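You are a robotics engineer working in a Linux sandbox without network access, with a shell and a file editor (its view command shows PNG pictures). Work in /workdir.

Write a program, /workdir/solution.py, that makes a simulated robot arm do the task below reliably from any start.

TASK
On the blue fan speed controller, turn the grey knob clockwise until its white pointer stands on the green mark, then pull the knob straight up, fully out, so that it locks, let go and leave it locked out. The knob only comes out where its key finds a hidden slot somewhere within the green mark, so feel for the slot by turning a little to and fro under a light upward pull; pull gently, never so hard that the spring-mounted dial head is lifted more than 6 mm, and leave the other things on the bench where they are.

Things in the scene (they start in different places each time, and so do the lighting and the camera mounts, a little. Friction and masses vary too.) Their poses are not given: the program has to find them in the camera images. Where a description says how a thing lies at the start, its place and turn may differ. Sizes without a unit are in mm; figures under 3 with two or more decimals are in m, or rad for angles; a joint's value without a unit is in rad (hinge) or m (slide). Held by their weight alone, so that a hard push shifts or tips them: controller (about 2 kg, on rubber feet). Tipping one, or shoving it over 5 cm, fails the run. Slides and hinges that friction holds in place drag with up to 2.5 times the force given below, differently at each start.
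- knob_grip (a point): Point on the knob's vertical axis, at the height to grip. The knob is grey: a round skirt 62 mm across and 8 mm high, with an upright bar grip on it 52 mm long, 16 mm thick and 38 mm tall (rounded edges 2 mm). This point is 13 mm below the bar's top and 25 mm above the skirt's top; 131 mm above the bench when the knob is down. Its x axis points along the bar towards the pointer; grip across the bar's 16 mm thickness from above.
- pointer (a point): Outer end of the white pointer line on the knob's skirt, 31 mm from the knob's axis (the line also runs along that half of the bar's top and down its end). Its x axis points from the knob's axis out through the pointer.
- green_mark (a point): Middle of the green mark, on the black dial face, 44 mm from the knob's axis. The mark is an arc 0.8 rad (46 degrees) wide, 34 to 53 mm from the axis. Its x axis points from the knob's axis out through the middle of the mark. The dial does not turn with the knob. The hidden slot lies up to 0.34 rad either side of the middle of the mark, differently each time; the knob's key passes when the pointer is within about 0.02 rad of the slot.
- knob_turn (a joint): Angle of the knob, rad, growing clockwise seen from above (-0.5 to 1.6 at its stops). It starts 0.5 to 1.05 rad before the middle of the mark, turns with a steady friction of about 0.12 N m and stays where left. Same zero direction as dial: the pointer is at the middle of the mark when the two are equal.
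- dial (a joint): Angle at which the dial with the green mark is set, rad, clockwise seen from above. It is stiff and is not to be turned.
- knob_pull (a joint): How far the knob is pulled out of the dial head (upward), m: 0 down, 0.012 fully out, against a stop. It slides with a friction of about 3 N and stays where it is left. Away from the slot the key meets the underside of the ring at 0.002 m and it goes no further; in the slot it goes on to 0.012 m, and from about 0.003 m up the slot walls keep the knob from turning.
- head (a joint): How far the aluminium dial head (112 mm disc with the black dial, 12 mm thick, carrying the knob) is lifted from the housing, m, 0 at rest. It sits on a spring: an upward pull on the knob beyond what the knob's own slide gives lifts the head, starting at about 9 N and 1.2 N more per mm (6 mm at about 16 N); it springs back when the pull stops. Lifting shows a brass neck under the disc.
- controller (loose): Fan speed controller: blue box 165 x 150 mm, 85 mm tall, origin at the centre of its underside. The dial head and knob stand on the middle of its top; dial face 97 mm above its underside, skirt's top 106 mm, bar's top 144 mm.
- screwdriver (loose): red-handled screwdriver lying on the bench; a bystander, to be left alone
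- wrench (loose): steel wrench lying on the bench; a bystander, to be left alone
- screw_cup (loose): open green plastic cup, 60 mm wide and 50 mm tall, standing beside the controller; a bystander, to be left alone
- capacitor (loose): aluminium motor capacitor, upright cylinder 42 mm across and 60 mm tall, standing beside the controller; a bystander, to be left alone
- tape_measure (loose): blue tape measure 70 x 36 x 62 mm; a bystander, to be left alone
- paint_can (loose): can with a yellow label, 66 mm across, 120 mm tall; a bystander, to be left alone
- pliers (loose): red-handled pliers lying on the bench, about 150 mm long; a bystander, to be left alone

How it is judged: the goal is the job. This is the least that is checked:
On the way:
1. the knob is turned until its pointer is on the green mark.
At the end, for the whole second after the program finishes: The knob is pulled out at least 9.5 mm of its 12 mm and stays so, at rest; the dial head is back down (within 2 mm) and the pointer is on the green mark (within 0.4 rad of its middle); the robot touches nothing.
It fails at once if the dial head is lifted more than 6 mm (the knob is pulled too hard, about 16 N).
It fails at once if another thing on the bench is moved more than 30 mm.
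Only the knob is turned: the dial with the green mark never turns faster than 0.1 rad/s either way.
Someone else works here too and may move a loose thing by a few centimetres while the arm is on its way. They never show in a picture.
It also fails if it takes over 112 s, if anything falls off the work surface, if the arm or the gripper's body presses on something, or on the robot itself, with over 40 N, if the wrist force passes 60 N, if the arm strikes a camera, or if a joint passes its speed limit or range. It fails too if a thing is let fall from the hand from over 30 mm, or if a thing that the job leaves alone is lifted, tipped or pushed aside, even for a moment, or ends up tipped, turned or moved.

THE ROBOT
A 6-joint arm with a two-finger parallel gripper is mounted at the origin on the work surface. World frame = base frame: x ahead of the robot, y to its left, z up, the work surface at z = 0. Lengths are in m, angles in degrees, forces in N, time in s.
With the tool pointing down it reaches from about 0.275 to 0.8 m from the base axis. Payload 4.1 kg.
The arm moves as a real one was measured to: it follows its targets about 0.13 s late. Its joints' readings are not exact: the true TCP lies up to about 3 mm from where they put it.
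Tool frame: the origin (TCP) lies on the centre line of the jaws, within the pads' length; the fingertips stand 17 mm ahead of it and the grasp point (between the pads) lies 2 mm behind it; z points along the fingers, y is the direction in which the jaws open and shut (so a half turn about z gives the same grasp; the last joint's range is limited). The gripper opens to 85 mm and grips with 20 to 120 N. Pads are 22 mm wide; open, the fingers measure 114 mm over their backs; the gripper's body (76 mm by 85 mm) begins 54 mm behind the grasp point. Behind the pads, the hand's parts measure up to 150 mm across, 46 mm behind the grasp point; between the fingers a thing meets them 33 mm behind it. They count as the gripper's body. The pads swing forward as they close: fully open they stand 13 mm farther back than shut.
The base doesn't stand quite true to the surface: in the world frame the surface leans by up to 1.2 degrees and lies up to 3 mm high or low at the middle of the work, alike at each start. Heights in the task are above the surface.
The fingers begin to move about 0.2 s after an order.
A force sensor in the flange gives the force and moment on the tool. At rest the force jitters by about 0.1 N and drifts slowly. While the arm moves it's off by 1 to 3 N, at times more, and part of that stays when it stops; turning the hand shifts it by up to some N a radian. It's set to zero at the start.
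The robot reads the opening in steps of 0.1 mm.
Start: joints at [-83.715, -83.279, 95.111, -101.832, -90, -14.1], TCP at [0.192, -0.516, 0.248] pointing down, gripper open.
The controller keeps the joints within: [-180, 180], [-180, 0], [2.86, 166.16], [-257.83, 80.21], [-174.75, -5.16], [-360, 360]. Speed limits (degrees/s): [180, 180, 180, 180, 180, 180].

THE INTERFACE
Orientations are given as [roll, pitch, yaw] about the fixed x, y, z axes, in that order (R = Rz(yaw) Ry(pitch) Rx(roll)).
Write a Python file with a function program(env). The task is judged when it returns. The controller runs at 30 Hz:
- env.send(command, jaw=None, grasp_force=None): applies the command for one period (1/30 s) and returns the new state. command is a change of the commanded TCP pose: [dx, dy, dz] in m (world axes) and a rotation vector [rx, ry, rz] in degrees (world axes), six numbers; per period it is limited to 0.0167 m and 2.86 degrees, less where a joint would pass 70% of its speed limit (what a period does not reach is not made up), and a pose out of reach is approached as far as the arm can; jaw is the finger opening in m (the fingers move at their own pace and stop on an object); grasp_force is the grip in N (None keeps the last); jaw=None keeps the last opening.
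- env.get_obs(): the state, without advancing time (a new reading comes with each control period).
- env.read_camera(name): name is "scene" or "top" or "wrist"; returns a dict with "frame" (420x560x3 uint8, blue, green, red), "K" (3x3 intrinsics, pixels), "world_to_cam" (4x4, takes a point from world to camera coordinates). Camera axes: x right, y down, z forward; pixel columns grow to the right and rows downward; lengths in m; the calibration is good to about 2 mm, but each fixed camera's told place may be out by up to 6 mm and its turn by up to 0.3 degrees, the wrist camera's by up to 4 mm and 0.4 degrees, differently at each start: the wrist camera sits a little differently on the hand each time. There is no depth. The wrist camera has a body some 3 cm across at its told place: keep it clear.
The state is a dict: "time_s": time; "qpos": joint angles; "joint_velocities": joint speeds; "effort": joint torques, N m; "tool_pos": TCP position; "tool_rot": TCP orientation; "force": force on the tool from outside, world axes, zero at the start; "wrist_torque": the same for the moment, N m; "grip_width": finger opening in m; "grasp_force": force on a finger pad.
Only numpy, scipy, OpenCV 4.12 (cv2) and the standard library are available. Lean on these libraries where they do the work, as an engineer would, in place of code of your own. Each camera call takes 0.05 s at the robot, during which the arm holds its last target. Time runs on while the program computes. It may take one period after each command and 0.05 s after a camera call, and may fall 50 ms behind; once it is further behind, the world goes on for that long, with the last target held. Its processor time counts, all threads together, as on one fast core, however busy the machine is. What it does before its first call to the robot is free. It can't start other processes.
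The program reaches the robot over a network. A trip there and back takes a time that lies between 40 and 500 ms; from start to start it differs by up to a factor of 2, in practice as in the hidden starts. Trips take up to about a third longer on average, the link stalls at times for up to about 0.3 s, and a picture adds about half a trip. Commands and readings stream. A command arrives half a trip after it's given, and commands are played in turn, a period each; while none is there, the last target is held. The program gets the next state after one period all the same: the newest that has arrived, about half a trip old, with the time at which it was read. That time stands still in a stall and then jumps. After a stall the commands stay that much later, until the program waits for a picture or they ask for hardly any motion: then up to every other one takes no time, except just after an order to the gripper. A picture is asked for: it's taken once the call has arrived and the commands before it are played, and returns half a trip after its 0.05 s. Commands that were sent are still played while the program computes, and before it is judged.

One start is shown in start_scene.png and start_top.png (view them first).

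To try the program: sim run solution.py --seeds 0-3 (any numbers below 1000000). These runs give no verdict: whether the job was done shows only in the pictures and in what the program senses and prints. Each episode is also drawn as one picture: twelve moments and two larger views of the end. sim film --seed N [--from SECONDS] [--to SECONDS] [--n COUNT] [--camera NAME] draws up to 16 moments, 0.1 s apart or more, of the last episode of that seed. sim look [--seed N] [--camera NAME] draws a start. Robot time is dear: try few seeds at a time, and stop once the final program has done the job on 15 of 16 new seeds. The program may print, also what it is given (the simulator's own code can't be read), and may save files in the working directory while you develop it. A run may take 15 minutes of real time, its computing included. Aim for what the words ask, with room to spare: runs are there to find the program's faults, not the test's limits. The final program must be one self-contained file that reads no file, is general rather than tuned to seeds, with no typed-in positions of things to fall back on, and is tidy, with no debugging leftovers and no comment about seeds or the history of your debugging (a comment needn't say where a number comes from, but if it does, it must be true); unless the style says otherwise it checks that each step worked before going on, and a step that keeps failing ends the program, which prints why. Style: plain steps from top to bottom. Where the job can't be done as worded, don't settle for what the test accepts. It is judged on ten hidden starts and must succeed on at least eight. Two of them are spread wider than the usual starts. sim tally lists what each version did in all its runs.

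View /workdir/start_scene.png

View /workdir/start_top.png

```bash
cd /workdir; ls -la; sim --help; sim run --help; sim look --help; sim film --help; nproc
```

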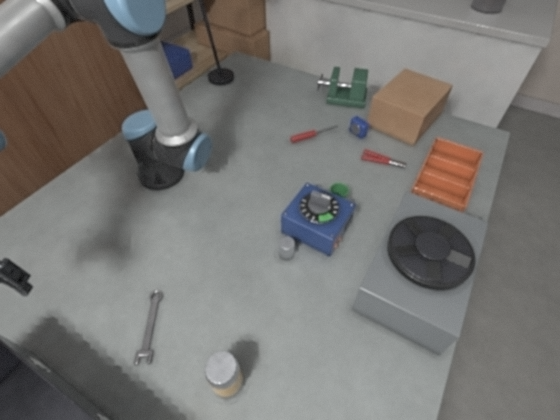

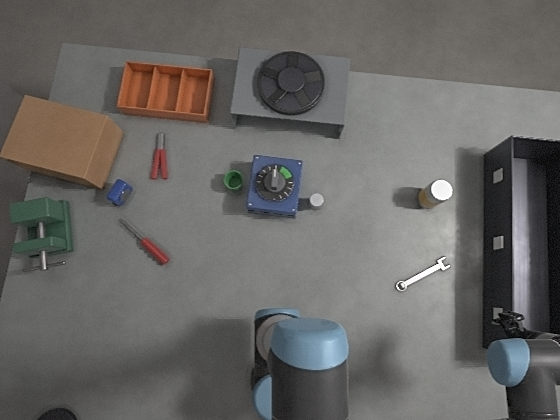

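```text
total 588
drwxr-xr-x  3 agent agent   4096 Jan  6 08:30 .
drwxr-xr-x 23 root  root    4096 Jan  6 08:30 ..
drwxr-xr-x  2 agent agent   4096 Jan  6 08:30 pics
-rw-r--r--  1 agent agent 278890 Jan  1  1970 start_scene.png
-rw-r--r--  1 agent agent 304919 Jan  1  1970 start_top.png
usage: sim [-h] {run,look,film,tally} ...

positional arguments:
  {run,look,film,tally}

options:
  -h, --help            show this help message and exit
usage: sim run [-h] [--seeds SEEDS] [--film] program

positional arguments:
  program

options:
  -h, --help     show this help message and exit
  --seeds SEEDS
  --film
usage: sim look [-h] [--seed SEED] [--camera CAMERA]

options:
  -h, --help       show this help message and exit
  --seed SEED
  --camera CAMERA
usage: sim film [-h] [--seed SEED] [--from START] [--to STOP] [--n N]
                [--camera CAMERA]

options:
  -h, --help       show this help message and exit
  --seed SEED
  --from START
  --to STOP
  --n N
  --camera CAMERA
4
```

```bash
cd /workdir; ls pics; sim look --seed 1 --camera wrist; sim look --seed 1 --camera top;  sim look --seed 2 --camera top; sim look --seed 3 ; ls pics; python3 -c "import cv2,scipy;print(cv2.__version__,scipy.__version__)"
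```

```text
picture: /workdir/pics/look_1.png
picture: /workdir/pics/look_2.png
picture: /workdir/pics/look_3.png
picture: /workdir/pics/look_4.png
look_1.png
look_2.png
look_3.png
look_4.png
4.12.0 1.16.1
```

View /workdir/pics/look_1.png

View /workdir/pics/look_2.png

View /workdir/pics/look_3.png

View /workdir/pics/look_4.png

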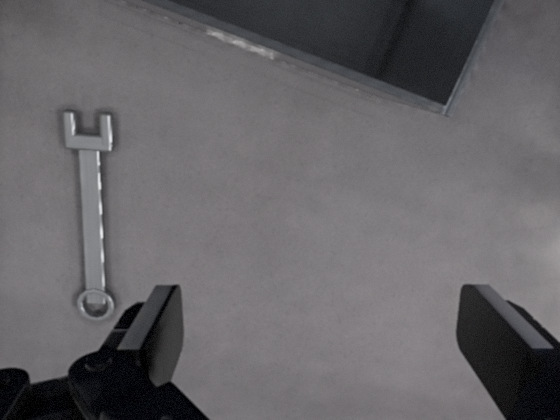

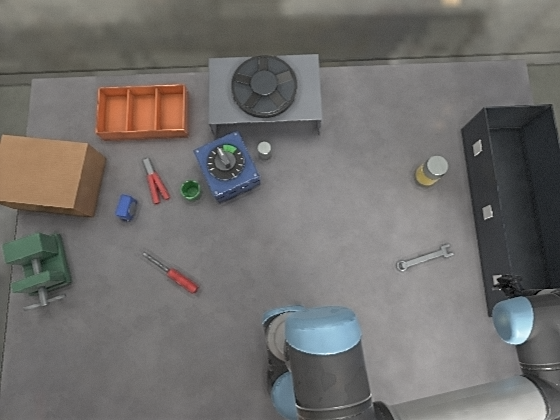

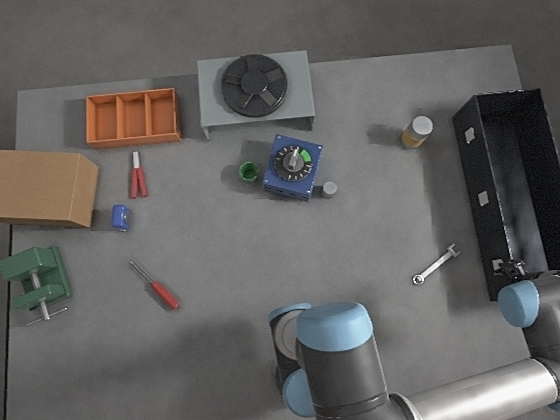

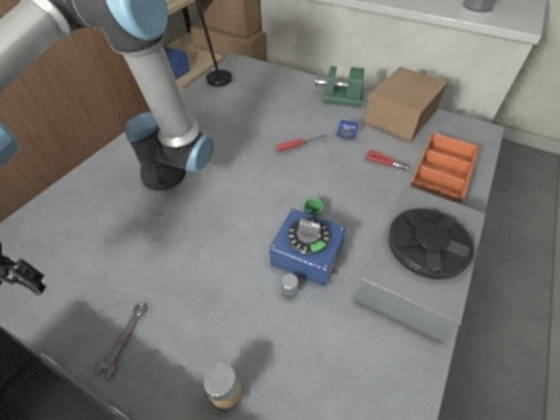

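```bash
cd /workdir; mkdir -p dev; cat > dev/probe.py <<'E'
import numpy as np, pickle, cv2
np.set_printoptions(precision=4,suppress=True)
def program(env):
    s=env.get_obs(); print(s)
    d={}
    for n in ("top","scene","wrist"):
        c=env.read_camera(n); d[n]=c
        print(n,c.keys(),c["K"],np.linalg.inv(c["world_to_cam"]),env.get_obs()["time_s"])
    d['s']=s
    pickle.dump(d,open('/workdir/dev/probe.pkl','wb'))
E
sim run dev/probe.py --seeds 1; ls dev
```

```text
seed 1: ran (2.63 s)
  peaks (forces smoothed over 0.04 s; joint_speed as a share of its limit): {'wrist_N': 0.02, 'joint_speed': 0.0}
  printed:
    {'time_s': 0.0, 'qpos': array([ -83.7146,  -83.2794,   95.1108, -101.8322,  -90.0002,  -14.1003]), 'joint_velocities': array([-0.007 ,  0.0347, -0.1426, -0.0112,  0.1907,  0.1398]), 'effort': array([  0.4656, -28.5877, -22.5914,  -2.4934,   0.0175,   0.0034]), 'tool_pos': array([ 0.1916, -0.5155,  0.2483]), 'tool_rot': array([179.9996,  -0.0008, -69.6144]), 'force': array([0., 0., 0.]), 'wrist_torque': array([0.0074, 0.0049, 0.0028]), 'grasp_force': 0.0, 'grip_width': 0.085396}
    top dict_keys(['frame', 'K', 'world_to_cam']) [[401.7221   0.     280.9649]
     [  0.     401.7221 209.6414]
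     [  0.       0.       1.    ]] [[-0.0402 -0.9773  0.2082  0.2326]
     [-0.9992  0.038  -0.0146  0.0413]
     [ 0.0063 -0.2086 -0.978   1.2438]
     [ 0.      0.      0.      1.    ]] 0.2917
    scene dict_keys(['frame', 'K', 'world_to_cam']) [[343.4296   0.     285.5895]
     [  0.     343.4296 206.1517]
     [  0.       0.       1.    ]] [[ 0.8847  0.3436 -0.315   0.7724]
     [ 0.4661 -0.6609  0.5882 -0.5382]
     [-0.0061 -0.6672 -0.7449  0.8171]
     [ 0.      0.      0.      1.    ]] 0.75
    wrist dict_keys(['frame', 'K', 'world_to_cam']) [[460.3453   0.     279.9953]
     [  0.     460.3453 205.7511]
     [  0.       0.       1.    ]] [[-0.9374 -0.3352 -0.0943  0.229 ]
     [-0.3482  0.9026  0.2531 -0.5736]
     [ 0.0003  0.2701 -0.9628  0.3735]
     [ 0.      0.      0.      1.    ]] 1.1917
1 run
probe.pkl
probe.py
```

```bash
cd /workdir; cat > dev/probe2.py <<'E'
import numpy as np, pickle, cv2, time
from scipy.spatial.transform import Rotation as Rot
np.set_printoptions(precision=4,suppress=True)
def on_plane(cam,uv,z):
    T=np.linalg.inv(cam["world_to_cam"]); d=T[:3,:3]@np.linalg.solve(cam["K"],[uv[0],uv[1],1.0])
    return T[:3,3]+d*(z-T[2,3])/d[2]
def program(env):
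    s=env.get_obs()
    P=np.array(s["tool_pos"]); Y=[s["tool_rot"][2]]
    log=[]
    def move(p,yaw,jaw=None):
        d=np.array(p)-P; dy=yaw-Y[0]
        n=int(max(np.linalg.norm(d)/0.008,abs(dy)/1.5,10)*1.5)
        w=np.diff((1-np.cos(np.linspace(0,np.pi,n+1)))/2)
        for k in w: log.append(env.send([*(d*k),0,0,dy*k],jaw=jaw))
        P[:]=p; Y[0]=yaw
        for k in range(25): log.append(env.send([0]*6))
    c=env.read_camera("top"); pics=[(c,s)]
    hsv=cv2.cvtColor(c["frame"],cv2.COLOR_BGR2HSV)
    m=cv2.inRange(hsv,(105,110,40),(125,255,255))
    cs,_=cv2.findContours(m,cv2.RETR_EXTERNAL,cv2.CHAIN_APPROX_NONE)
    b=max(cs,key=cv2.contourArea); M=cv2.moments(b)
    k=on_plane(c,(M['m10']/M['m00'],M['m01']/M['m00']),0.07); print(k)
    for z,yaw in((0.25,0),(0.19,0),(0.19,90),(0.19,-90),(0.19,0),(0.165,0)):
        move([k[0],k[1],z],yaw)
        c=env.read_camera("wrist"); s=env.get_obs(); pics.append((c,s)); print(s["time_s"],s["tool_pos"]-P,s["tool_rot"],s["force"],s["wrist_torque"])
    move([k[0],k[1],0.19],0,jaw=0.035)
    pics.append((env.read_camera("wrist"),env.get_obs()))
    pickle.dump((pics,log),open('/workdir/dev/p2_%d.pkl'%int(k[0]*1e4),'wb'))
E
sim run dev/probe2.py --seeds 1-2; ls dev
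cat > dev/show.py <<'E'
import pickle,sys,cv2,numpy as np
pics,_=pickle.load(open(sys.argv[1],'rb'))
f=[c['frame'] for c,s in pics[1:]][:int(sys.argv[3]) if len(sys.argv)>3 else 9]
while len(f)%3: f.append(f[0]*0)
cv2.imwrite(sys.argv[2],np.vstack([np.hstack(f[i:i+3]) for i in range(0,len(f),3)]))
E
i=0; for f in dev/p2_*; do python3 dev/show.py $f dev/m$i.png; i=$((i+1)); done
```

```text
seed 1: ran (30.92 s)
  peaks (forces smoothed over 0.04 s; joint_speed as a share of its limit): {'wrist_N': 1.09, 'joint_speed': 0.26}
  printed:
    [0.5112 0.4919 0.07  ]
    8.2167 [ 0.  0. -0.] [179.9999  -0.0003  -0.0007] [0.9365 4.1495 0.0272] [ 0.0156 -0.0141  0.0622]
    10.0167 [-0.  0. -0.] [179.9999  -0.0003   0.0007] [1.5261 4.8789 0.5864] [ 0.0297 -0.0232  0.0838]
    14.3167 [-0. -0. -0.] [-179.9997    0.0004   90.0002] [-3.0822  7.2749  0.6681] [0.0443 0.0068 0.0868]
    21.6083 [-0.  0.  0.] [-179.9997   -0.0001  -89.9995] [-1.1313 -1.3873  1.395 ] [-0.022   0.0098 -0.0121]
    25.9 [-0.  0. -0.] [179.9999  -0.0003  -0.    ] [2.1127 4.825  0.6453] [ 0.022  -0.0216  0.0907]
    27.675 [-0.  0.  0.] [-179.9997   -0.0009    0.0007] [1.8393 4.1596 0.143 ] [ 0.0161 -0.0224  0.0841]
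seed 2: ran (29.78 s)
  peaks (forces smoothed over 0.04 s; joint_speed as a share of its limit): {'wrist_N': 1.08, 'joint_speed': 0.26}
  printed:
    [ 0.6243 -0.0576  0.07  ]
    5.8583 [-0. -0.  0.] [179.9997  -0.0001  -0.    ] [-0.2953  0.7603  0.0962] [-0.0049 -0.0148 -0.0146]
    7.85 [-0. -0.  0.] [179.9995  -0.0008   0.    ] [-0.6676  1.5205  0.5681] [-0.0154  0.0002 -0.0115]
    12.325 [-0. -0.  0.] [179.9997  -0.0004  89.9995] [-2.4976  0.9168  0.6039] [-0.0171 -0.0287  0.0035]
    19.825 [-0. -0. -0.] [179.9988   0.0002 -90.0002] [-0.4544  0.0326  0.3166] [ 0.0013  0.006  -0.0001]
    24.2417 [ 0. -0.  0.] [179.9993  -0.0014   0.    ] [-0.7031  1.575   0.7417] [-0.0167 -0.0108 -0.0117]
    26.2917 [-0. -0.  0.] [179.9997  -0.0001  -0.    ] [-0.638   1.2565  0.4864] [-0.0163 -0.0107 -0.0054]
seed 1 drawn, picture: /workdir/pics/film_3_1.png
seed 2 drawn, picture: /workdir/pics/film_3_2.png
2 run
p2_5111.pkl
p2_6242.pkl
probe.pkl
probe.py
probe2.py
```

View /workdir/dev/m1.png

```bash
cd /workdir; cat > dev/t.py <<'E'
import pickle,cv2,numpy as np,glob
out=[]
for f in sorted(glob.glob('dev/p2_*')):
    pics,_=pickle.load(open(f,'rb'))
    im=pics[0][0]['frame']; hsv=cv2.cvtColor(im,cv2.COLOR_BGR2HSV)
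    m=cv2.inRange(hsv,(105,110,40),(125,255,255))
    out.append(np.hstack([cv2.resize(x[110:250,100:360],None,fx=3,fy=3,interpolation=cv2.INTER_NEAREST) for x in (im,cv2.cvtColor(m,cv2.COLOR_GRAY2BGR))]))
    print(hsv[185,225],hsv[150,215],hsv[186,290],hsv[143,290],hsv[322,320])
cv2.imwrite('dev/t.png',np.vstack(out))
E
python3 dev/t.py
```

View /workdir/dev/t.png

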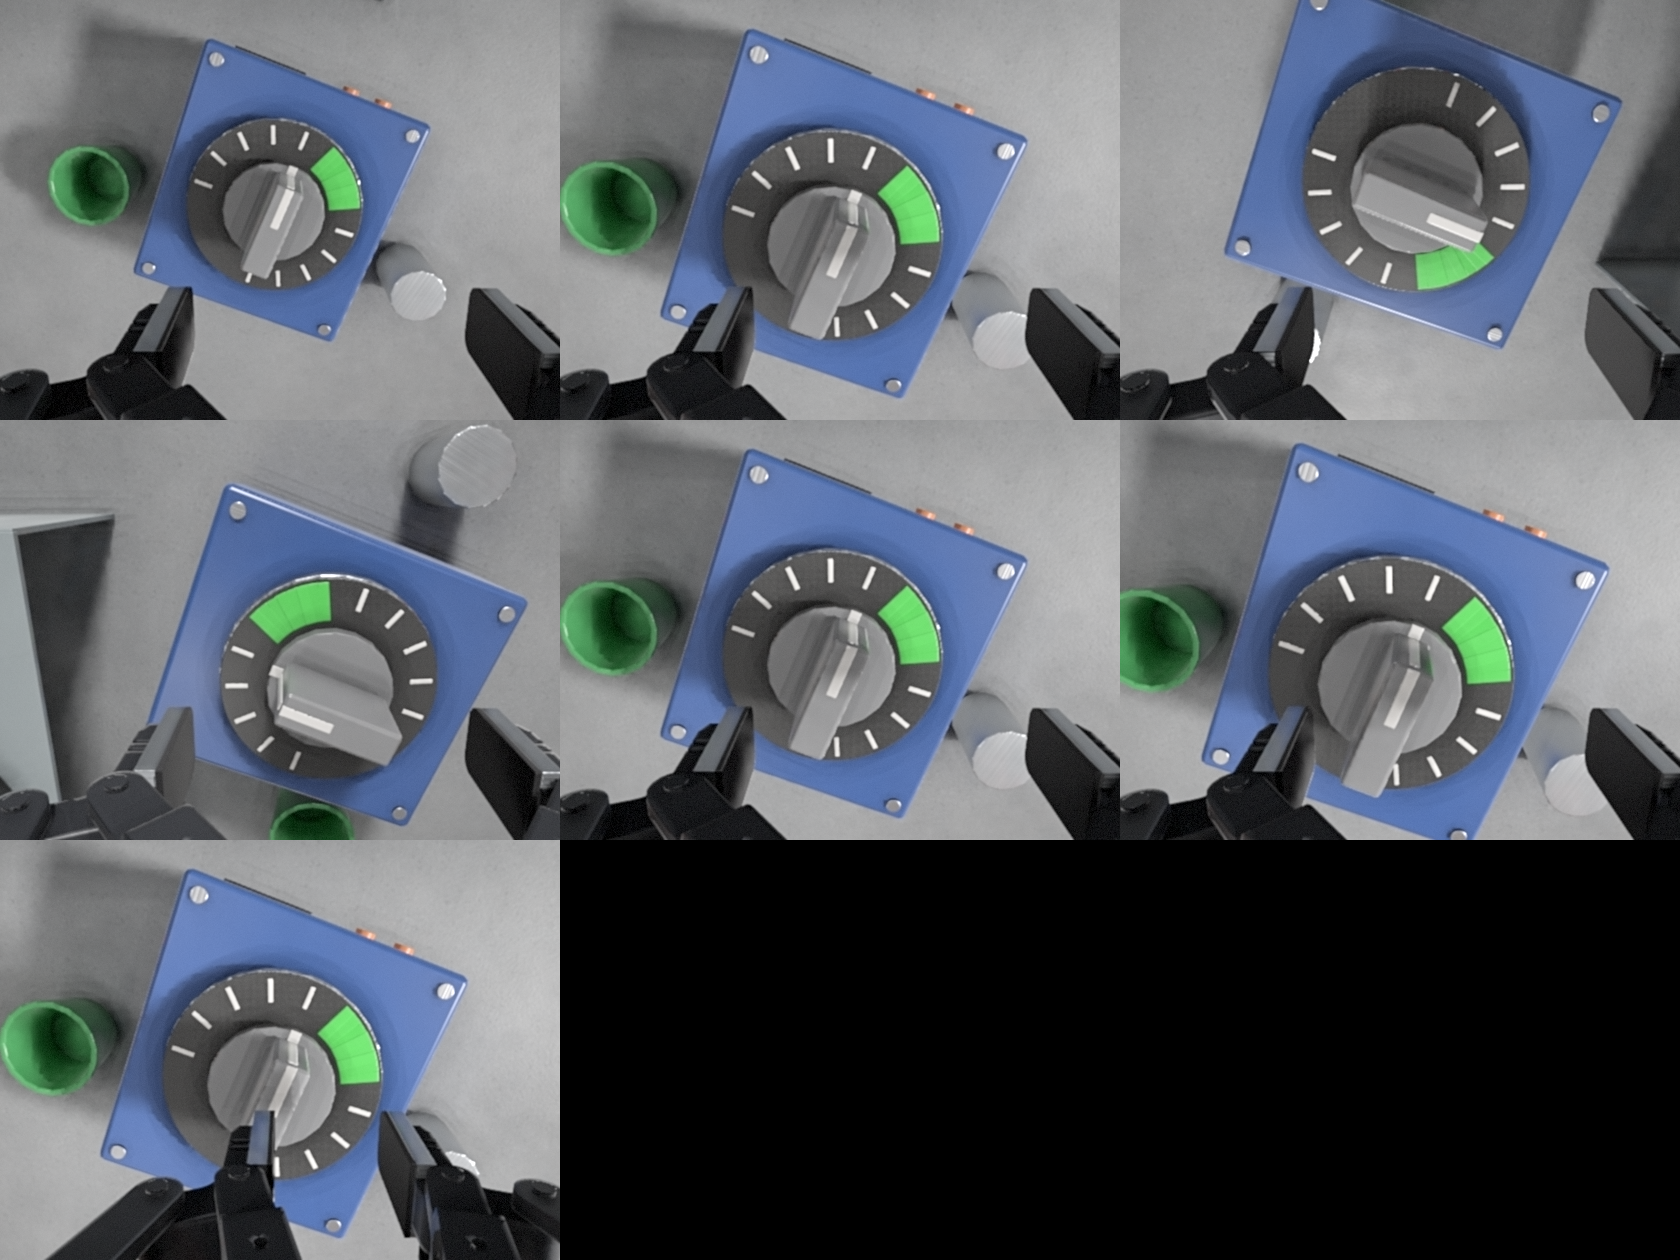

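```text
[110 108 139] [105  16  63] [165   4 143] [150   2 117] [101  78 167]
[ 60   2 117] [  0   0 119] [111 112 125] [111 113 111] [103  76 127]
```

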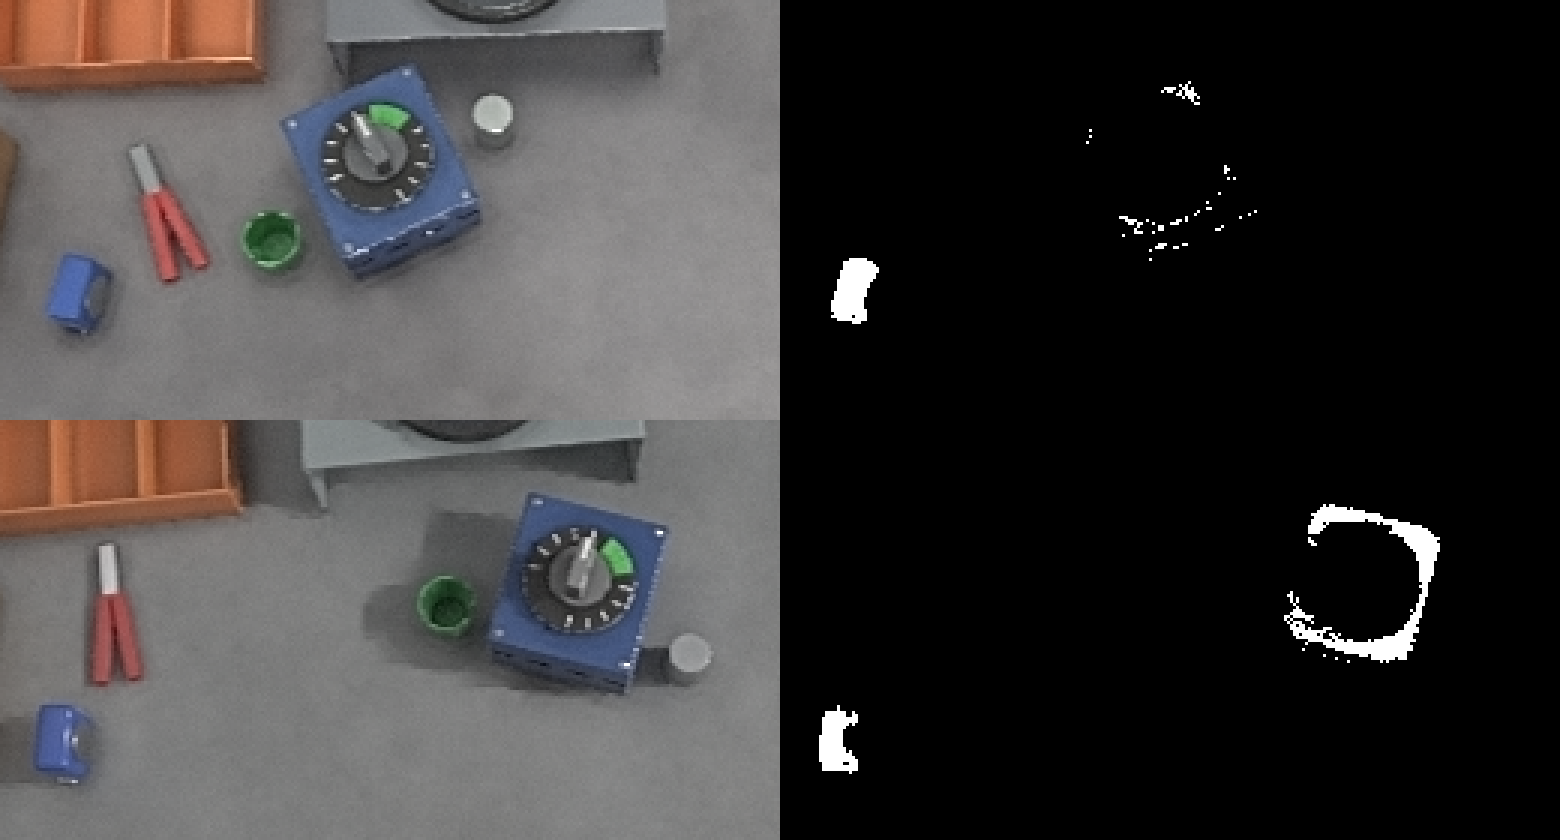

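```bash
cd /workdir; cat > dev/t.py <<'E'
import pickle,cv2,numpy as np,glob
pics,log=pickle.load(open('dev/p2_6242.pkl','rb'))
im=pics[6][0]['frame']
f=im.astype(np.float32); b=np.clip((f[...,0]-f[...,2])/(f[...,0]+f[...,2]+20)*500,0,255).astype(np.uint8)
cv2.imwrite('dev/t.png',np.hstack([cv2.resize(x[120:400,130:410],None,fx=3,fy=3,interpolation=cv2.INTER_NEAREST) for x in (im,cv2.cvtColor(b,cv2.COLOR_GRAY2BGR))]))
t=np.array([s['time_s'] for s in log]); print(np.round(np.diff(t)[:120],3))
F=np.array([s['force'] for s in log]); print(F[::15].round(2))
E
python3 dev/t.py; python3 -c "import matplotlib; print('mpl')"
```

View /workdir/dev/t.png

```text
[0.025 0.017 0.033 0.058 0.033 0.033 0.033 0.017 0.033 0.042 0.033 0.042
 0.017 0.05  0.025 0.042 0.033 0.033 0.033 0.033 0.033 0.033 0.033 0.033
 0.033 0.017 0.05  0.025 0.025 0.042 0.033 0.042 0.033 0.025 0.033 0.042
 0.033 0.033 0.033 0.033 0.033 0.033 0.025 0.025 0.017 0.067 0.025 0.033
 0.042 0.033 0.033 0.033 0.025 0.033 0.025 0.033 0.05  0.033 0.033 0.033
 0.033 0.025 0.042 0.033 0.033 0.017 0.033 0.033 0.05  0.033 0.033 0.033
 0.025 0.042 0.025 0.033 0.033 0.042 0.033 0.033 0.033 0.025 0.017 0.058
 0.025 0.033 0.033 0.042 0.033 0.025 0.042 0.033 0.033 0.033 0.033 0.033
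 0.033 0.033 0.033 0.017 0.05  0.025 0.042 0.033 0.033 0.033 0.033 0.017
 0.025 0.05  0.033 0.042 0.008 0.033 0.058 0.033 0.033 0.008 0.033 0.058]
[[ 0.14  0.17  0.2 ]
 [-0.39 -0.1   0.64]
 [ 0.33 -0.67 -1.36]
 [-2.15 -0.44 -0.31]
 [-1.4  -0.89 -0.9 ]
 [ 0.29 -0.86  1.22]
 [-2.06  0.67  0.81]
 [ 0.01  2.11 -0.15]
 [-0.9   1.98  0.67]
 [-0.4   0.65 -0.17]
 [-0.37  0.92 -0.02]
 [-0.64 -0.04  0.57]
 [-0.36  1.29  0.6 ]
 [-0.6   0.99  0.56]
 [ 0.1   1.14 -0.57]
 [-0.09  0.6   0.21]
 [-1.75  1.23  0.14]
 [-1.46  1.51  0.28]
 [-1.68  1.64  0.47]
 [-2.42  2.06  1.51]
 [-2.2   0.87  0.44]
 [-2.59  0.43  0.64]
 [-2.75  0.92  0.02]
 [-1.37  2.    0.35]
 [-1.56  1.34  1.02]
 [-1.67  2.03 -0.62]
 [-0.59  1.91  1.12]
 [ 0.61  1.57  0.78]
 [ 0.13  1.33  0.29]
 [-0.58 -0.24  1.62]
 [-0.1  -0.31 -1.4 ]
 [-0.6  -1.03  0.11]
 [-0.21 -0.34  1.08]
 [-0.16 -0.18 -0.05]
 [-0.51 -0.02  0.42]
 [-0.4  -0.64 -0.71]
 [ 0.82 -0.04  0.36]
 [-0.72 -0.53 -0.11]
 [ 1.03  0.23  0.66]
 [ 0.37 -0.64 -0.13]
 [-0.56  1.06  0.34]
 [-0.26  1.44  0.91]
 [-0.66  1.54  0.9 ]
 [-0.11  1.54 -0.65]
 [-0.47  1.01  0.17]
 [-0.34  0.21 -0.66]
 [-1.01  1.49 -0.96]]
Traceback (most recent call last):
  File "<string>", line 1, in <module>
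    import matplotlib; print('mpl')
    ^^^^^^^^^^^^^^^^^
ModuleNotFoundError: No module named 'matplotlib'
```

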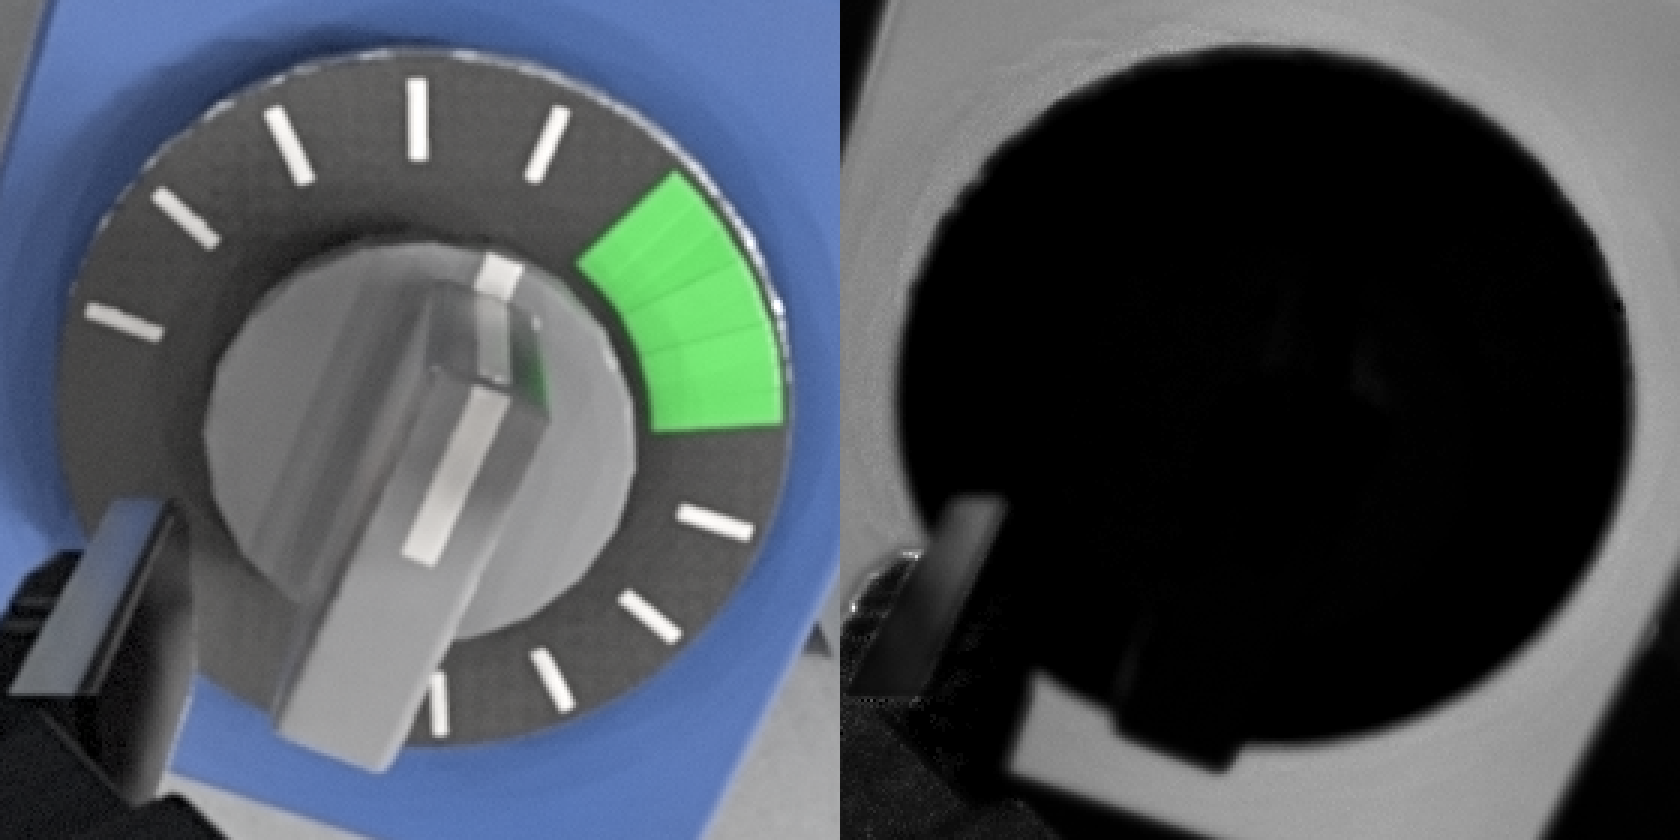

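```bash
cd /workdir; cat > dev/vis.py <<'E'
"""Turn the fan controller's knob to the green mark, feel for the slot and pull the knob out."""
import cv2
import numpy as np
from scipy.optimize import least_squares
from scipy.spatial.transform import Rotation

# The controller, from the task description (m, rad).
FACE_Z = 0.097              # dial face above the bench
RIM_RADIUS = 0.056
MARK_RADII = (0.034, 0.053)
MARK_WIDTH = 0.8
SKIRT_TOP = 0.009           # above the dial face
BAR_TOP = 0.047             # above the dial face


class StepFailed(Exception):
    """A step did not work; the message says why."""


# ---------------------------------------------------------------- seeing

def wrap(angle):
    return (angle + np.pi) % (2 * np.pi) - np.pi


def heading(angle):
    """Horizontal unit vector(s) at an angle counted anticlockwise from x."""
    return np.stack([np.cos(angle), np.sin(angle), np.zeros_like(angle)], axis=-1)


def camera_place(shot):
    return np.linalg.inv(shot["world_to_cam"])[:3, 3]


def onto_plane(shot, pixels, z):
    """World points at height z that are seen at the given pixels."""
    rays = np.c_[pixels, np.ones(len(pixels))] @ np.linalg.inv(shot["K"]).T @ shot["world_to_cam"][:3, :3]
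    eye = camera_place(shot)
    return eye + rays * ((z - eye[2]) / rays[:, 2:])


def sample(shot, image, points):
    """Image values at a 2-D array of world points; NaN outside the picture."""
    seen = (points @ shot["world_to_cam"][:3, :3].T + shot["world_to_cam"][:3, 3]) @ shot["K"].T
    pixels = (seen[..., :2] / seen[..., 2:]).astype(np.float32)
    return cv2.remap(image, pixels, None, cv2.INTER_LINEAR, borderValue=np.nan)


def polar_grid(centre, angles, radii):
    return centre + heading(angles)[:, None, :] * radii[None, :, None]


def find_dial(shot):
    """Rough dial centre: the dial-sized hollow in a blue patch, with some green in it."""
    hsv = cv2.cvtColor(cv2.blur(shot["frame"], (3, 3)), cv2.COLOR_BGR2HSV)
    blue = cv2.inRange(hsv, (102, 50, 35), (128, 255, 255))
    green = cv2.inRange(hsv, (45, 60, 60), (80, 255, 255))
    patches, _ = cv2.findContours(blue, cv2.RETR_EXTERNAL, cv2.CHAIN_APPROX_SIMPLE)
    for patch in sorted(patches, key=cv2.contourArea, reverse=True)[:8]:
        hull = cv2.fillConvexPoly(np.zeros_like(blue), cv2.convexHull(patch), 255)
        depth = cv2.distanceTransform(hull & ~blue, cv2.DIST_L2, 5)
        _, radius, _, (u, v) = cv2.minMaxLoc(depth)
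        centre, edge = onto_plane(shot, [(u, v), (u + radius, v)], FACE_Z)
        disc = cv2.circle(np.zeros_like(blue), (u, v), int(radius), 255, -1)
        right_size = 0.7 < np.linalg.norm(edge - centre) / RIM_RADIUS < 1.3
        if right_size and cv2.countNonZero(disc & green) > 0.02 * cv2.countNonZero(disc):
            return centre
    return None


def fit_dial(shot, centre):
    """Centre of the dial face from its rim against the blue box; the rim's size gives the height."""
    frame = shot["frame"].astype(np.float32)
    blueness = frame[..., 0] - frame[..., 2]
    angles = np.linspace(-np.pi, np.pi, 240, endpoint=False)
    eye, step = camera_place(shot), 0.00025
    for reach in (0.012, 0.005, 0.004):
        radii = RIM_RADIUS + np.arange(-reach, reach, step)
        profiles = sample(shot, blueness, polar_grid(centre, angles, radii))
        inside, outside = profiles[:, :4].mean(axis=1), profiles[:, -4:].mean(axis=1)
        good = np.isfinite(profiles).all(axis=1) & (outside - inside > 15) & (inside < 0.4 * outside)
        if good.sum() < 70:
            return None
        level = (profiles[good] - inside[good, None]) / (outside - inside)[good, None]
        edge = radii[0] + step * (np.clip(2 * level - 0.5, 0, 1) * -1 + 1).sum(axis=1) - step / 2
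        rim = (centre + heading(angles[good]) * edge[:, None])[:, :2]
        fit = least_squares(lambda c: np.linalg.norm(rim - c[:2], axis=1) - c[2],
                            [*centre[:2], RIM_RADIUS], loss="cauchy", f_scale=0.0003, x_scale=0.001)
        centre = eye + (np.array([*fit.x[:2], centre[2]]) - eye) * RIM_RADIUS / fit.x[2]
    return centre if np.sum(np.abs(fit.fun) < 0.0006) >= 70 else None


def mark_angle(shot, centre):
    """Direction of the middle of the green mark and the mark's width, or None."""
    frame = shot["frame"].astype(np.float32)
    greenness = frame[..., 1] - np.maximum(frame[..., 0], frame[..., 2])
    angles = np.linspace(-np.pi, np.pi, 1440, endpoint=False)
    radii = np.linspace(MARK_RADII[0] + 0.005, MARK_RADII[1] - 0.005, 8)
    profile = np.nan_to_num(sample(shot, greenness, polar_grid(centre, angles, radii))).mean(axis=1)
    green = angles[profile > max(10, 0.5 * np.percentile(profile, 95))]
    width = len(green) * (angles[1] - angles[0])
    print('   width',width,profile.max())
    if abs(width - MARK_WIDTH) > 0.15:
        return None
    return np.angle(np.exp(1j * green).sum())


def pointer_angle(shot, centre, mark):
    """Direction of the white line on the knob, sought anticlockwise of the mark, or None."""
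    grey = shot["frame"].min(axis=2).astype(np.float32)
    angles = mark + np.radians(np.arange(-30, 110, 0.5))
    sideways = heading(angles + np.pi / 2)[:, None, :]

    def contrast(height, radii):
        line = polar_grid(centre + [0, 0, height], angles, radii)
        middle, left, right = (np.mean([sample(shot, grey, line + sideways * (offset + d))
                                        for d in (-0.0015, 0, 0.0015)], axis=0)
                               for offset in (0, 0.005, -0.005))
        return np.nan_to_num(middle - np.maximum(left, right)).mean(axis=1)

    a = contrast(SKIRT_TOP, np.linspace(0.0275, 0.030, 4)); b = contrast(BAR_TOP, np.linspace(0.008, 0.022, 12))
    print('   ptr',np.degrees(angles[a.argmax()]),a.max(),np.degrees(angles[b.argmax()]),b.max())
    score = a+b
    if score.max() < 15:
        return None
    return np.mean(angles[score > 0.6 * score.max()])
E
cat > dev/t.py <<'E'
import pickle,cv2,numpy as np,glob,time
np.set_printoptions(precision=4,suppress=True)
from vis import *
for f in sorted(glob.glob('dev/p2_*')):
    pics,log=pickle.load(open(f,'rb'))
    for i,(c,s) in enumerate(pics):
        t=time.process_time()
        k=find_dial(c)
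        if k is None: print(i,None); continue
        k2=fit_dial(c,k) if i else k
        if k2 is None: print(i,k,None); continue
        m=mark_angle(c,k2); p=pointer_angle(c,k2,m) if m is not None and i else None
        print(i,s['tool_pos'],s['tool_rot'][2].round(),k,k2,m and np.degrees(m),p and np.degrees(p),time.process_time()-t)
E
python3 dev/t.py
```

```text
   width 0.8159414253073813 70.54346
0 [ 0.1916 -0.5155  0.2483] -70.0 [0.6289 0.1857 0.097 ] [0.6289 0.1857 0.097 ] -15.749999999999996 None 0.023624927999999823
1 None
2 None
3 None
4 None
5 None
6 None
7 None
   width 0.8377580409573113 71.89209
0 [ 0.1916 -0.5155  0.2483] -70.0 [ 0.6228 -0.0398  0.097 ] [ 0.6228 -0.0398  0.097 ] -63.375 None 0.010350327000000048
   width 0.8508480103472693 107.85278
   ptr -23.0 81.81632 -19.999999999999996 62.27618
1 [ 0.6243 -0.0576  0.25  ] -0.0 [ 0.6155 -0.0385  0.097 ] [ 0.612  -0.0391  0.0966] -66.5 -22.249999999999996 0.04548699099999998
   width 0.8508480103472693 114.11035
   ptr -22.5 83.81681 -19.499999999999996 56.235733
2 [ 0.6243 -0.0576  0.19  ] 0.0 [ 0.6158 -0.0389  0.097 ] [ 0.6118 -0.039   0.0967] -66.5 -21.75 0.05176092500000018
   width 0.6894050545377874 98.20715
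   ptr -42.676922104077164 66.33415 -22.676922104077164 57.242676
3 [ 0.6243 -0.0576  0.19  ] 90.0 [ 0.6168 -0.0385  0.097 ] [ 0.6171 -0.0419  0.0963] -69.17692210407716 -42.676922104077164 0.035919824000000045
   width 0.8552113334772553 107.72595
   ptr -20.375 80.4349 -14.874999999999996 59.720707
4 [ 0.6243 -0.0576  0.19  ] -90.0 [ 0.6147 -0.0373  0.097 ] [ 0.6147 -0.0338  0.097 ] -64.875 -18.874999999999993 0.037034573000000126
   width 0.8508480103472693 114.257935
   ptr -22.5 84.29061 -19.499999999999996 55.90036
5 [ 0.6243 -0.0576  0.19  ] 0.0 [ 0.6158 -0.0389  0.097 ] [ 0.6118 -0.039   0.0967] -66.5 -22.0 0.03926337000000002
   width 0.8552113334772553 117.28992
   ptr -23.125000000000007 80.68799 -19.625 58.838024
6 [ 0.6243 -0.0576  0.165 ] -0.0 [ 0.616  -0.0447  0.097 ] [ 0.6118 -0.0389  0.0971] -66.625 -22.125 0.07974008599999993
7 None
```

```bash
cd /workdir; python3 - <<'E'
v=open('dev/vis.py').read()
v=v.replace("    print('   width',width,profile.max())\n","")
i=v.index("    a = contrast(SKIRT"); j=v.index("    if score.max() < 15")
v=v[:i]+"    score = contrast(SKIRT_TOP, np.linspace(0.0275, 0.030, 4)) + contrast(BAR_TOP, np.linspace(0.008, 0.022, 12))\n"+v[j:]
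v+='''

class Arm:
    def __init__(self, env):
        self.env = env
        self.state = env.get_obs()
        self.pos = np.array(self.state["tool_pos"], float)
        self.yaw = np.radians(self.state["tool_rot"][2])

    def step(self, shift=(0, 0, 0), turn=0.0, **gripper):
        self.pos = self.pos + shift
        self.yaw += turn
        self.state = self.env.send([*shift, 0, 0, np.degrees(turn)], **gripper)

    def wait(self, seconds, **gripper):
        for _ in range(round(seconds * 30)):
            self.step(**gripper)

    def move(self, pos=None, yaw=None, speed=0.25, turn_rate=1.0):
        shift = np.zeros(3) if pos is None else pos - self.pos
        turn = 0.0 if yaw is None else yaw - self.yaw
        seconds = max(np.linalg.norm(shift) / speed, abs(turn) / turn_rate, 0.3) * np.pi / 2
        for share in np.diff(1 - np.cos(np.linspace(0, np.pi, int(seconds * 30) + 2))) / 2:
            self.step(shift * share, turn * share)

    def look(self):
        self.wait(0.4)
        shot = self.env.read_camera("wrist")
        self.state = self.env.get_obs()
        return shot

    def wrench(self):
        r = []
        for _ in range(6):
            self.step()
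            r.append([*self.state["force"], *self.state["wrist_torque"]])
        return np.mean(r, axis=0)


def program(env):
    np.set_printoptions(precision=4,suppress=True)
    arm = Arm(env)
    shot = env.read_camera("top")
    c = find_dial(shot); m = mark_angle(shot, c)
    y0 = m + 0.78
    arm.move(np.r_[c[:2], 0.27], y0 - np.pi/2)
    shot = arm.look(); c = fit_dial(shot, find_dial(shot))
    arm.move(c + [0, 0, 0.1])
    ca = fit_dial(arm.look(), c); ya = arm.yaw
    arm.move(yaw=y0)
    shot = arm.look(); cb = fit_dial(shot, c); m = mark_angle(shot, cb); p = pointer_angle(shot, cb, m)
    e = complex(*(ca - cb)[:2]) / (np.exp(1j * ya) - np.exp(1j * y0))
    def fix(c):
        d = e * np.exp(1j * arm.yaw)
        return c - [d.real, d.imag, 0]
    c = fix(cb); print('e', e, c, m, p)
    arm.move(c + [0, 0, 0.1], p)
    shot = arm.look(); cb = fit_dial(shot, c); m = mark_angle(shot, cb); p = pointer_angle(shot, cb, m); c = fix(cb)
    print(c, m, p)
    arm.step(jaw=0.045)
    arm.move(c + [0, 0, 0.035], p, speed=0.06)
    def rep(tag):
        shot = arm.look(); w = arm.wrench(); d = fit_dial(shot, c)
        print(tag, round(arm.state["time_s"],1), 'lift %.2f'%((arm.pos[2]-c[2]-0.035)*1e3), 'dial', None if d is None else ((fix(d) - c) * 1e3).round(2), 'w', (w - w0).round(2), 'err', ((arm.state["tool_pos"]-arm.pos)*1e3).round(2), round(arm.state["tool_rot"][2]-np.degrees(arm.yaw),2), round(arm.state["grip_width"],4))
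        return w
    w0 = 0
    w0 = rep('down')
    arm.wait(1.2, jaw=0.0, grasp_force=60)
    rep('grip')
    arm.move(yaw=m + 0.39, turn_rate=0.25)
    rep('turned')
    for k in range(4):
        arm.move(arm.pos + [0, 0, 0.001]); w = rep('up')
    n = 0
    while arm.yaw > m - 0.39:
        arm.step(turn=-0.025 / 30)
        n = n + 1 if arm.state["force"][2] - w[2] > 3.0 or arm.state["wrist_torque"][2] - w0[5] > 0.6 else 0
        if n > 5: break
    print('stop at', m - arm.yaw)
    w = rep('found')
    if n > 5:
        for k in range(11):
            arm.move(arm.pos + [0, 0, 0.001]); w = rep('up')
            if w[2] - w0[2] < -11: break
        for k in range(2):
            arm.move(arm.pos - [0, 0, 0.001]); w = rep('down')
    arm.wait(1.2, jaw=0.085)
    rep('open')
    arm.move(c + [0, 0, 0.1]); rep('end')
'''
open('dev/v1.py','w').write(v)
E
cat > dev/wrap.py <<'E'


_program = program
def program(env):
    import pickle, os, time
    class L:
        log=[]; pics=[]; cmd=np.zeros(6)
        def send(s,c,**k):
            r=env.send(c,**k); s.cmd=s.cmd+np.array(c); s.log.append((s.cmd,r)); return r
        def get_obs(s): return env.get_obs()
        def read_camera(s,n):
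            r=env.read_camera(n); s.pics.append((r,env.get_obs())); return r
    l=L()
    try: _program(l)
    finally:
        n='/workdir/dev/log_%d.pkl'%(time.time_ns()//1000000%100000000)
        pickle.dump((l.pics,l.log),open(n,'wb')); print(n)
E
cat dev/v1.py dev/wrap.py > dev/run.py; sim run dev/run.py --seeds 1-2
```

```text
seed 1: ran (78.75 s)
  peaks (forces smoothed over 0.04 s; joint_speed as a share of its limit): {'wrist_N': 11.41, 'joint_speed': 0.31}
  printed:
    e (-0.002862480967143999+0.0023667783956650926j) [0.6356 0.1791 0.0947] -0.28797932657906433 0.46687557490848314
    [0.6355 0.1791 0.0945] -0.28797932657906433 0.47123889803846897
    down 15.3 lift 0.00 dial [ 0.04  0.02 -0.41] w [ 0.7   6.78  0.2   0.03 -0.01  0.11] err [-0.01  0.01 -0.01] 0.0 0.045
    grip 17.5 lift 0.00 dial [ 0.17 -0.01 -0.62] w [-2.12  0.96  2.2   0.2   0.4  -0.14] err [-0.05  0.16  0.15] 0.0 0.0151
    turned 20.9 lift 0.00 dial [ 0.18 -0.14 -0.69] w [-0.68 -0.21  1.41  0.23  0.24  0.12] err [-0.03  0.23  0.15] 0.02 0.0151
    up 22.5 lift 1.00 dial [ 0.12 -0.14 -0.51] w [ 3.26  0.63 -6.73  0.43 -0.91  0.13] err [-0.13  0.22 -0.55] 0.02 0.0151
    up 24.1 lift 2.00 dial [ 0.14 -0.13 -0.56] w [ 3.61  1.09 -6.76  0.45 -0.92  0.13] err [-0.13  0.23 -0.55] 0.02 0.0151
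    up 25.6 lift 3.00 dial [ 0.1  -0.12 -0.65] w [ 3.87  1.08 -6.85  0.47 -0.94  0.13] err [-0.13  0.24 -0.55] 0.02 0.0151
    up 27.2 lift 4.00 dial [ 0.03 -0.17 -0.08] w [  4.86   0.42 -10.12   0.45  -1.19   0.12] err [-0.19  0.19 -0.81] 0.02 0.0151
    stop at 0.22916666666667207
    found 53.0 lift 4.00 dial [-0.11 -0.32 -0.54] w [ 3.52 -1.28 -6.86  0.41 -0.9   0.09] err [-0.15  0.25 -0.56] 0.02 0.0151
    up 54.6 lift 5.00 dial [-0.1  -0.32 -0.53] w [ 2.83 -1.47 -7.01  0.42 -0.91  0.08] err [-0.14  0.27 -0.56] 0.02 0.0151
    up 56.1 lift 6.00 dial [-0.12 -0.32 -0.57] w [ 3.57 -0.7  -7.32  0.45 -0.92  0.09] err [-0.14  0.27 -0.55] 0.02 0.0151
    up 57.7 lift 7.00 dial [-0.11 -0.33 -0.46] w [ 3.23 -0.54 -7.29  0.47 -0.93  0.09] err [-0.14  0.27 -0.55] 0.02 0.0151
    up 59.2 lift 8.00 dial [-0.09 -0.34 -0.43] w [ 3.38 -0.35 -7.72  0.5  -0.94  0.09] err [-0.13  0.29 -0.55] 0.03 0.0151
    up 60.8 lift 9.00 dial [-0.11 -0.32 -0.59] w [ 3.13 -0.68 -8.02  0.52 -0.95  0.08] err [-0.13  0.3  -0.56] 0.03 0.0151
    up 62.4 lift 10.00 dial [-0.11 -0.32 -0.67] w [ 3.35 -0.67 -7.26  0.53 -0.97  0.08] err [-0.12  0.3  -0.55] 0.03 0.0151
    up 63.9 lift 11.00 dial [-0.07 -0.35 -0.55] w [ 4.11 -0.57 -7.97  0.56 -0.98  0.09] err [-0.12  0.31 -0.55] 0.03 0.0151
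    up 65.5 lift 12.00 dial [-0.11 -0.36 -0.58] w [ 4.1  -0.22 -7.3   0.57 -1.    0.09] err [-0.12  0.32 -0.55] 0.03 0.0151
    up 67.1 lift 13.00 dial [-0.11 -0.35 -0.53] w [ 4.18 -0.43 -7.76  0.6  -1.08  0.09] err [-0.12  0.32 -0.58] 0.03 0.0151
    up 68.6 lift 14.00 dial [-0.26 -0.47  0.07] w [  4.47  -0.84 -10.15   0.4   -1.09   0.1 ] err [-0.24  0.22 -0.86] 0.02 0.0151
    up 70.2 lift 15.00 dial [-0.31 -0.56  0.96] w [  3.88  -2.08 -10.79   0.24  -1.06   0.08] err [-0.29  0.14 -0.98] 0.02 0.0151
    down 71.8 lift 14.00 dial [-0.31 -0.53  0.05] w [  3.85  -1.55 -10.01   0.28  -0.92   0.09] err [-0.29  0.18 -0.89] 0.02 0.0151
    down 73.4 lift 13.00 dial [-0.27 -0.55 -0.56] w [ 2.36 -1.74 -5.8   0.21 -0.48  0.08] err [-0.24  0.19 -0.59] 0.02 0.0151
    open 75.6 lift 13.00 dial [-0.4  -0.61  0.13] w [ 1.11 -3.86  0.25 -0.02 -0.   -0.05] err [-0.01 -0.   -0.  ] -0.0 0.085
    end 77.2 lift 65.00 dial [-0.37 -0.43 -0.61] w [ 1.67 -4.27 -0.68 -0.01  0.01 -0.05] err [-0.01  0.   -0.  ] 0.0 0.085
    /workdir/dev/log_24684572.pkl
seed 2: ran (64.68 s)
  peaks (forces smoothed over 0.04 s; joint_speed as a share of its limit): {'wrist_N': 11.25, 'joint_speed': 0.31}
  printed:
    e (-0.004164340542082528-0.0013593149495544795j) [ 0.6159 -0.0376  0.0966] -1.158462291011236 -0.38615409700374526
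    [ 0.616  -0.0377  0.0967] -1.1562806294462433 -0.37524578917878076
    down 15.2 lift 0.00 dial [-0.06  0.23 -0.16] w [ 0.27  1.02  0.35 -0.02  0.   -0.  ] err [-0.01 -0.01 -0.  ] -0.0 0.045
    grip 17.7 lift 0.00 dial [-0.04  0.11 -0.55] w [ 0.57  3.21  2.16  0.57 -0.07 -0.14] err [0.13 0.27 0.2 ] 0.01 0.0151
    turned 21.4 lift 0.00 dial [ 0.08  0.03 -0.51] w [ 0.62  1.66  1.5   0.39 -0.13  0.14] err [0.14 0.22 0.2 ] 0.02 0.0151
    up 23.2 lift 1.00 dial [ 0.05  0.03 -0.4 ] w [ 3.7   0.83 -5.05  0.25 -1.    0.14] err [ 0.06  0.25 -0.27] 0.02 0.0151
    up 24.9 lift 2.00 dial [ 0.06  0.03 -0.4 ] w [ 4.19  1.34 -4.49  0.26 -1.    0.14] err [ 0.07  0.25 -0.27] 0.02 0.0151
    up 26.7 lift 3.00 dial [ 0.02  0.03 -0.42] w [ 5.01  0.83 -6.    0.24 -1.19  0.14] err [ 0.05  0.25 -0.37] 0.02 0.0151
    up 28.4 lift 4.00 dial [-0.29 -0.08  0.04] w [ 3.78 -0.21 -9.63 -0.05 -0.98  0.11] err [-0.2   0.17 -0.75] 0.01 0.0151
    stop at -0.23166666666666302
    found 36.0 lift 4.00 dial [-0.26 -0.13 -0.27] w [ 1.51 -0.05 -5.56  0.04 -0.33  0.15] err [-0.14  0.15 -0.4 ] 0.02 0.0151
    up 37.8 lift 5.00 dial [-0.26 -0.16 -0.2 ] w [ 1.75  0.2  -5.36  0.05 -0.34  0.15] err [-0.14  0.16 -0.4 ] 0.02 0.0151
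    up 39.5 lift 6.00 dial [-0.26 -0.16 -0.19] w [ 1.46  0.79 -5.11  0.07 -0.35  0.14] err [-0.14  0.18 -0.4 ] 0.02 0.0151
    up 41.2 lift 7.00 dial [-0.26 -0.17 -0.21] w [ 1.38  0.47 -5.58  0.1  -0.37  0.14] err [-0.13  0.19 -0.4 ] 0.02 0.0151
    up 43.0 lift 8.00 dial [-0.23 -0.16 -0.31] w [ 1.05  0.63 -5.13  0.12 -0.38  0.14] err [-0.13  0.2  -0.4 ] 0.02 0.0151
    up 44.7 lift 9.00 dial [-0.24 -0.15 -0.4 ] w [ 1.51  0.49 -5.35  0.14 -0.39  0.14] err [-0.13  0.2  -0.4 ] 0.02 0.0151
    up 46.5 lift 10.00 dial [-0.24 -0.15 -0.37] w [ 1.87  0.35 -5.57  0.17 -0.4   0.14] err [-0.13  0.21 -0.4 ] 0.02 0.0151
    up 48.2 lift 11.00 dial [-0.23 -0.15 -0.51] w [ 1.78  0.2  -5.29  0.19 -0.41  0.15] err [-0.12  0.23 -0.39] 0.02 0.0151
    up 50.0 lift 12.00 dial [-0.21 -0.19 -0.49] w [ 1.56  0.93 -5.84  0.21 -0.43  0.13] err [-0.11  0.23 -0.39] 0.02 0.0151
    up 51.8 lift 13.00 dial [-0.24 -0.16 -0.44] w [ 2.62  1.24 -7.61  0.17 -0.7   0.13] err [-0.14  0.25 -0.55] 0.02 0.0151
    up 53.5 lift 14.00 dial [-0.27 -0.15  0.26] w [  3.86   0.55 -10.95   0.11  -1.08   0.13] err [-0.18  0.26 -0.78] 0.02 0.0151
    up 55.3 lift 15.00 dial [-0.4  -0.22  1.14] w [  3.08  -0.23 -11.88  -0.02  -0.9    0.12] err [-0.28  0.21 -0.92] 0.01 0.0151
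    down 57.0 lift 14.00 dial [-0.39 -0.22  0.21] w [  2.57   0.19 -10.45  -0.02  -0.77   0.11] err [-0.28  0.2  -0.84] 0.01 0.0151
    down 58.8 lift 13.00 dial [-0.36 -0.24 -0.44] w [ 0.45  0.64 -5.94  0.05 -0.24  0.1 ] err [-0.23  0.19 -0.54] 0.01 0.0151
    open 61.2 lift 13.00 dial [-0.45 -0.26  0.38] w [-0.21 -1.38 -0.75  0.02 -0.01  0.01] err [-0.01  0.   -0.01] 0.0 0.085
    end 63.0 lift 65.00 dial [-0.49 -0.34 -0.15] w [ 0.15 -1.15 -1.03  0.02 -0.01  0.01] err [-0.   -0.    0.01] 0.0 0.085
    /workdir/dev/log_24663490.pkl
seed 1 drawn, picture: /workdir/pics/film_5_1.png
seed 2 drawn, picture: /workdir/pics/film_5_2.png
2 run
```

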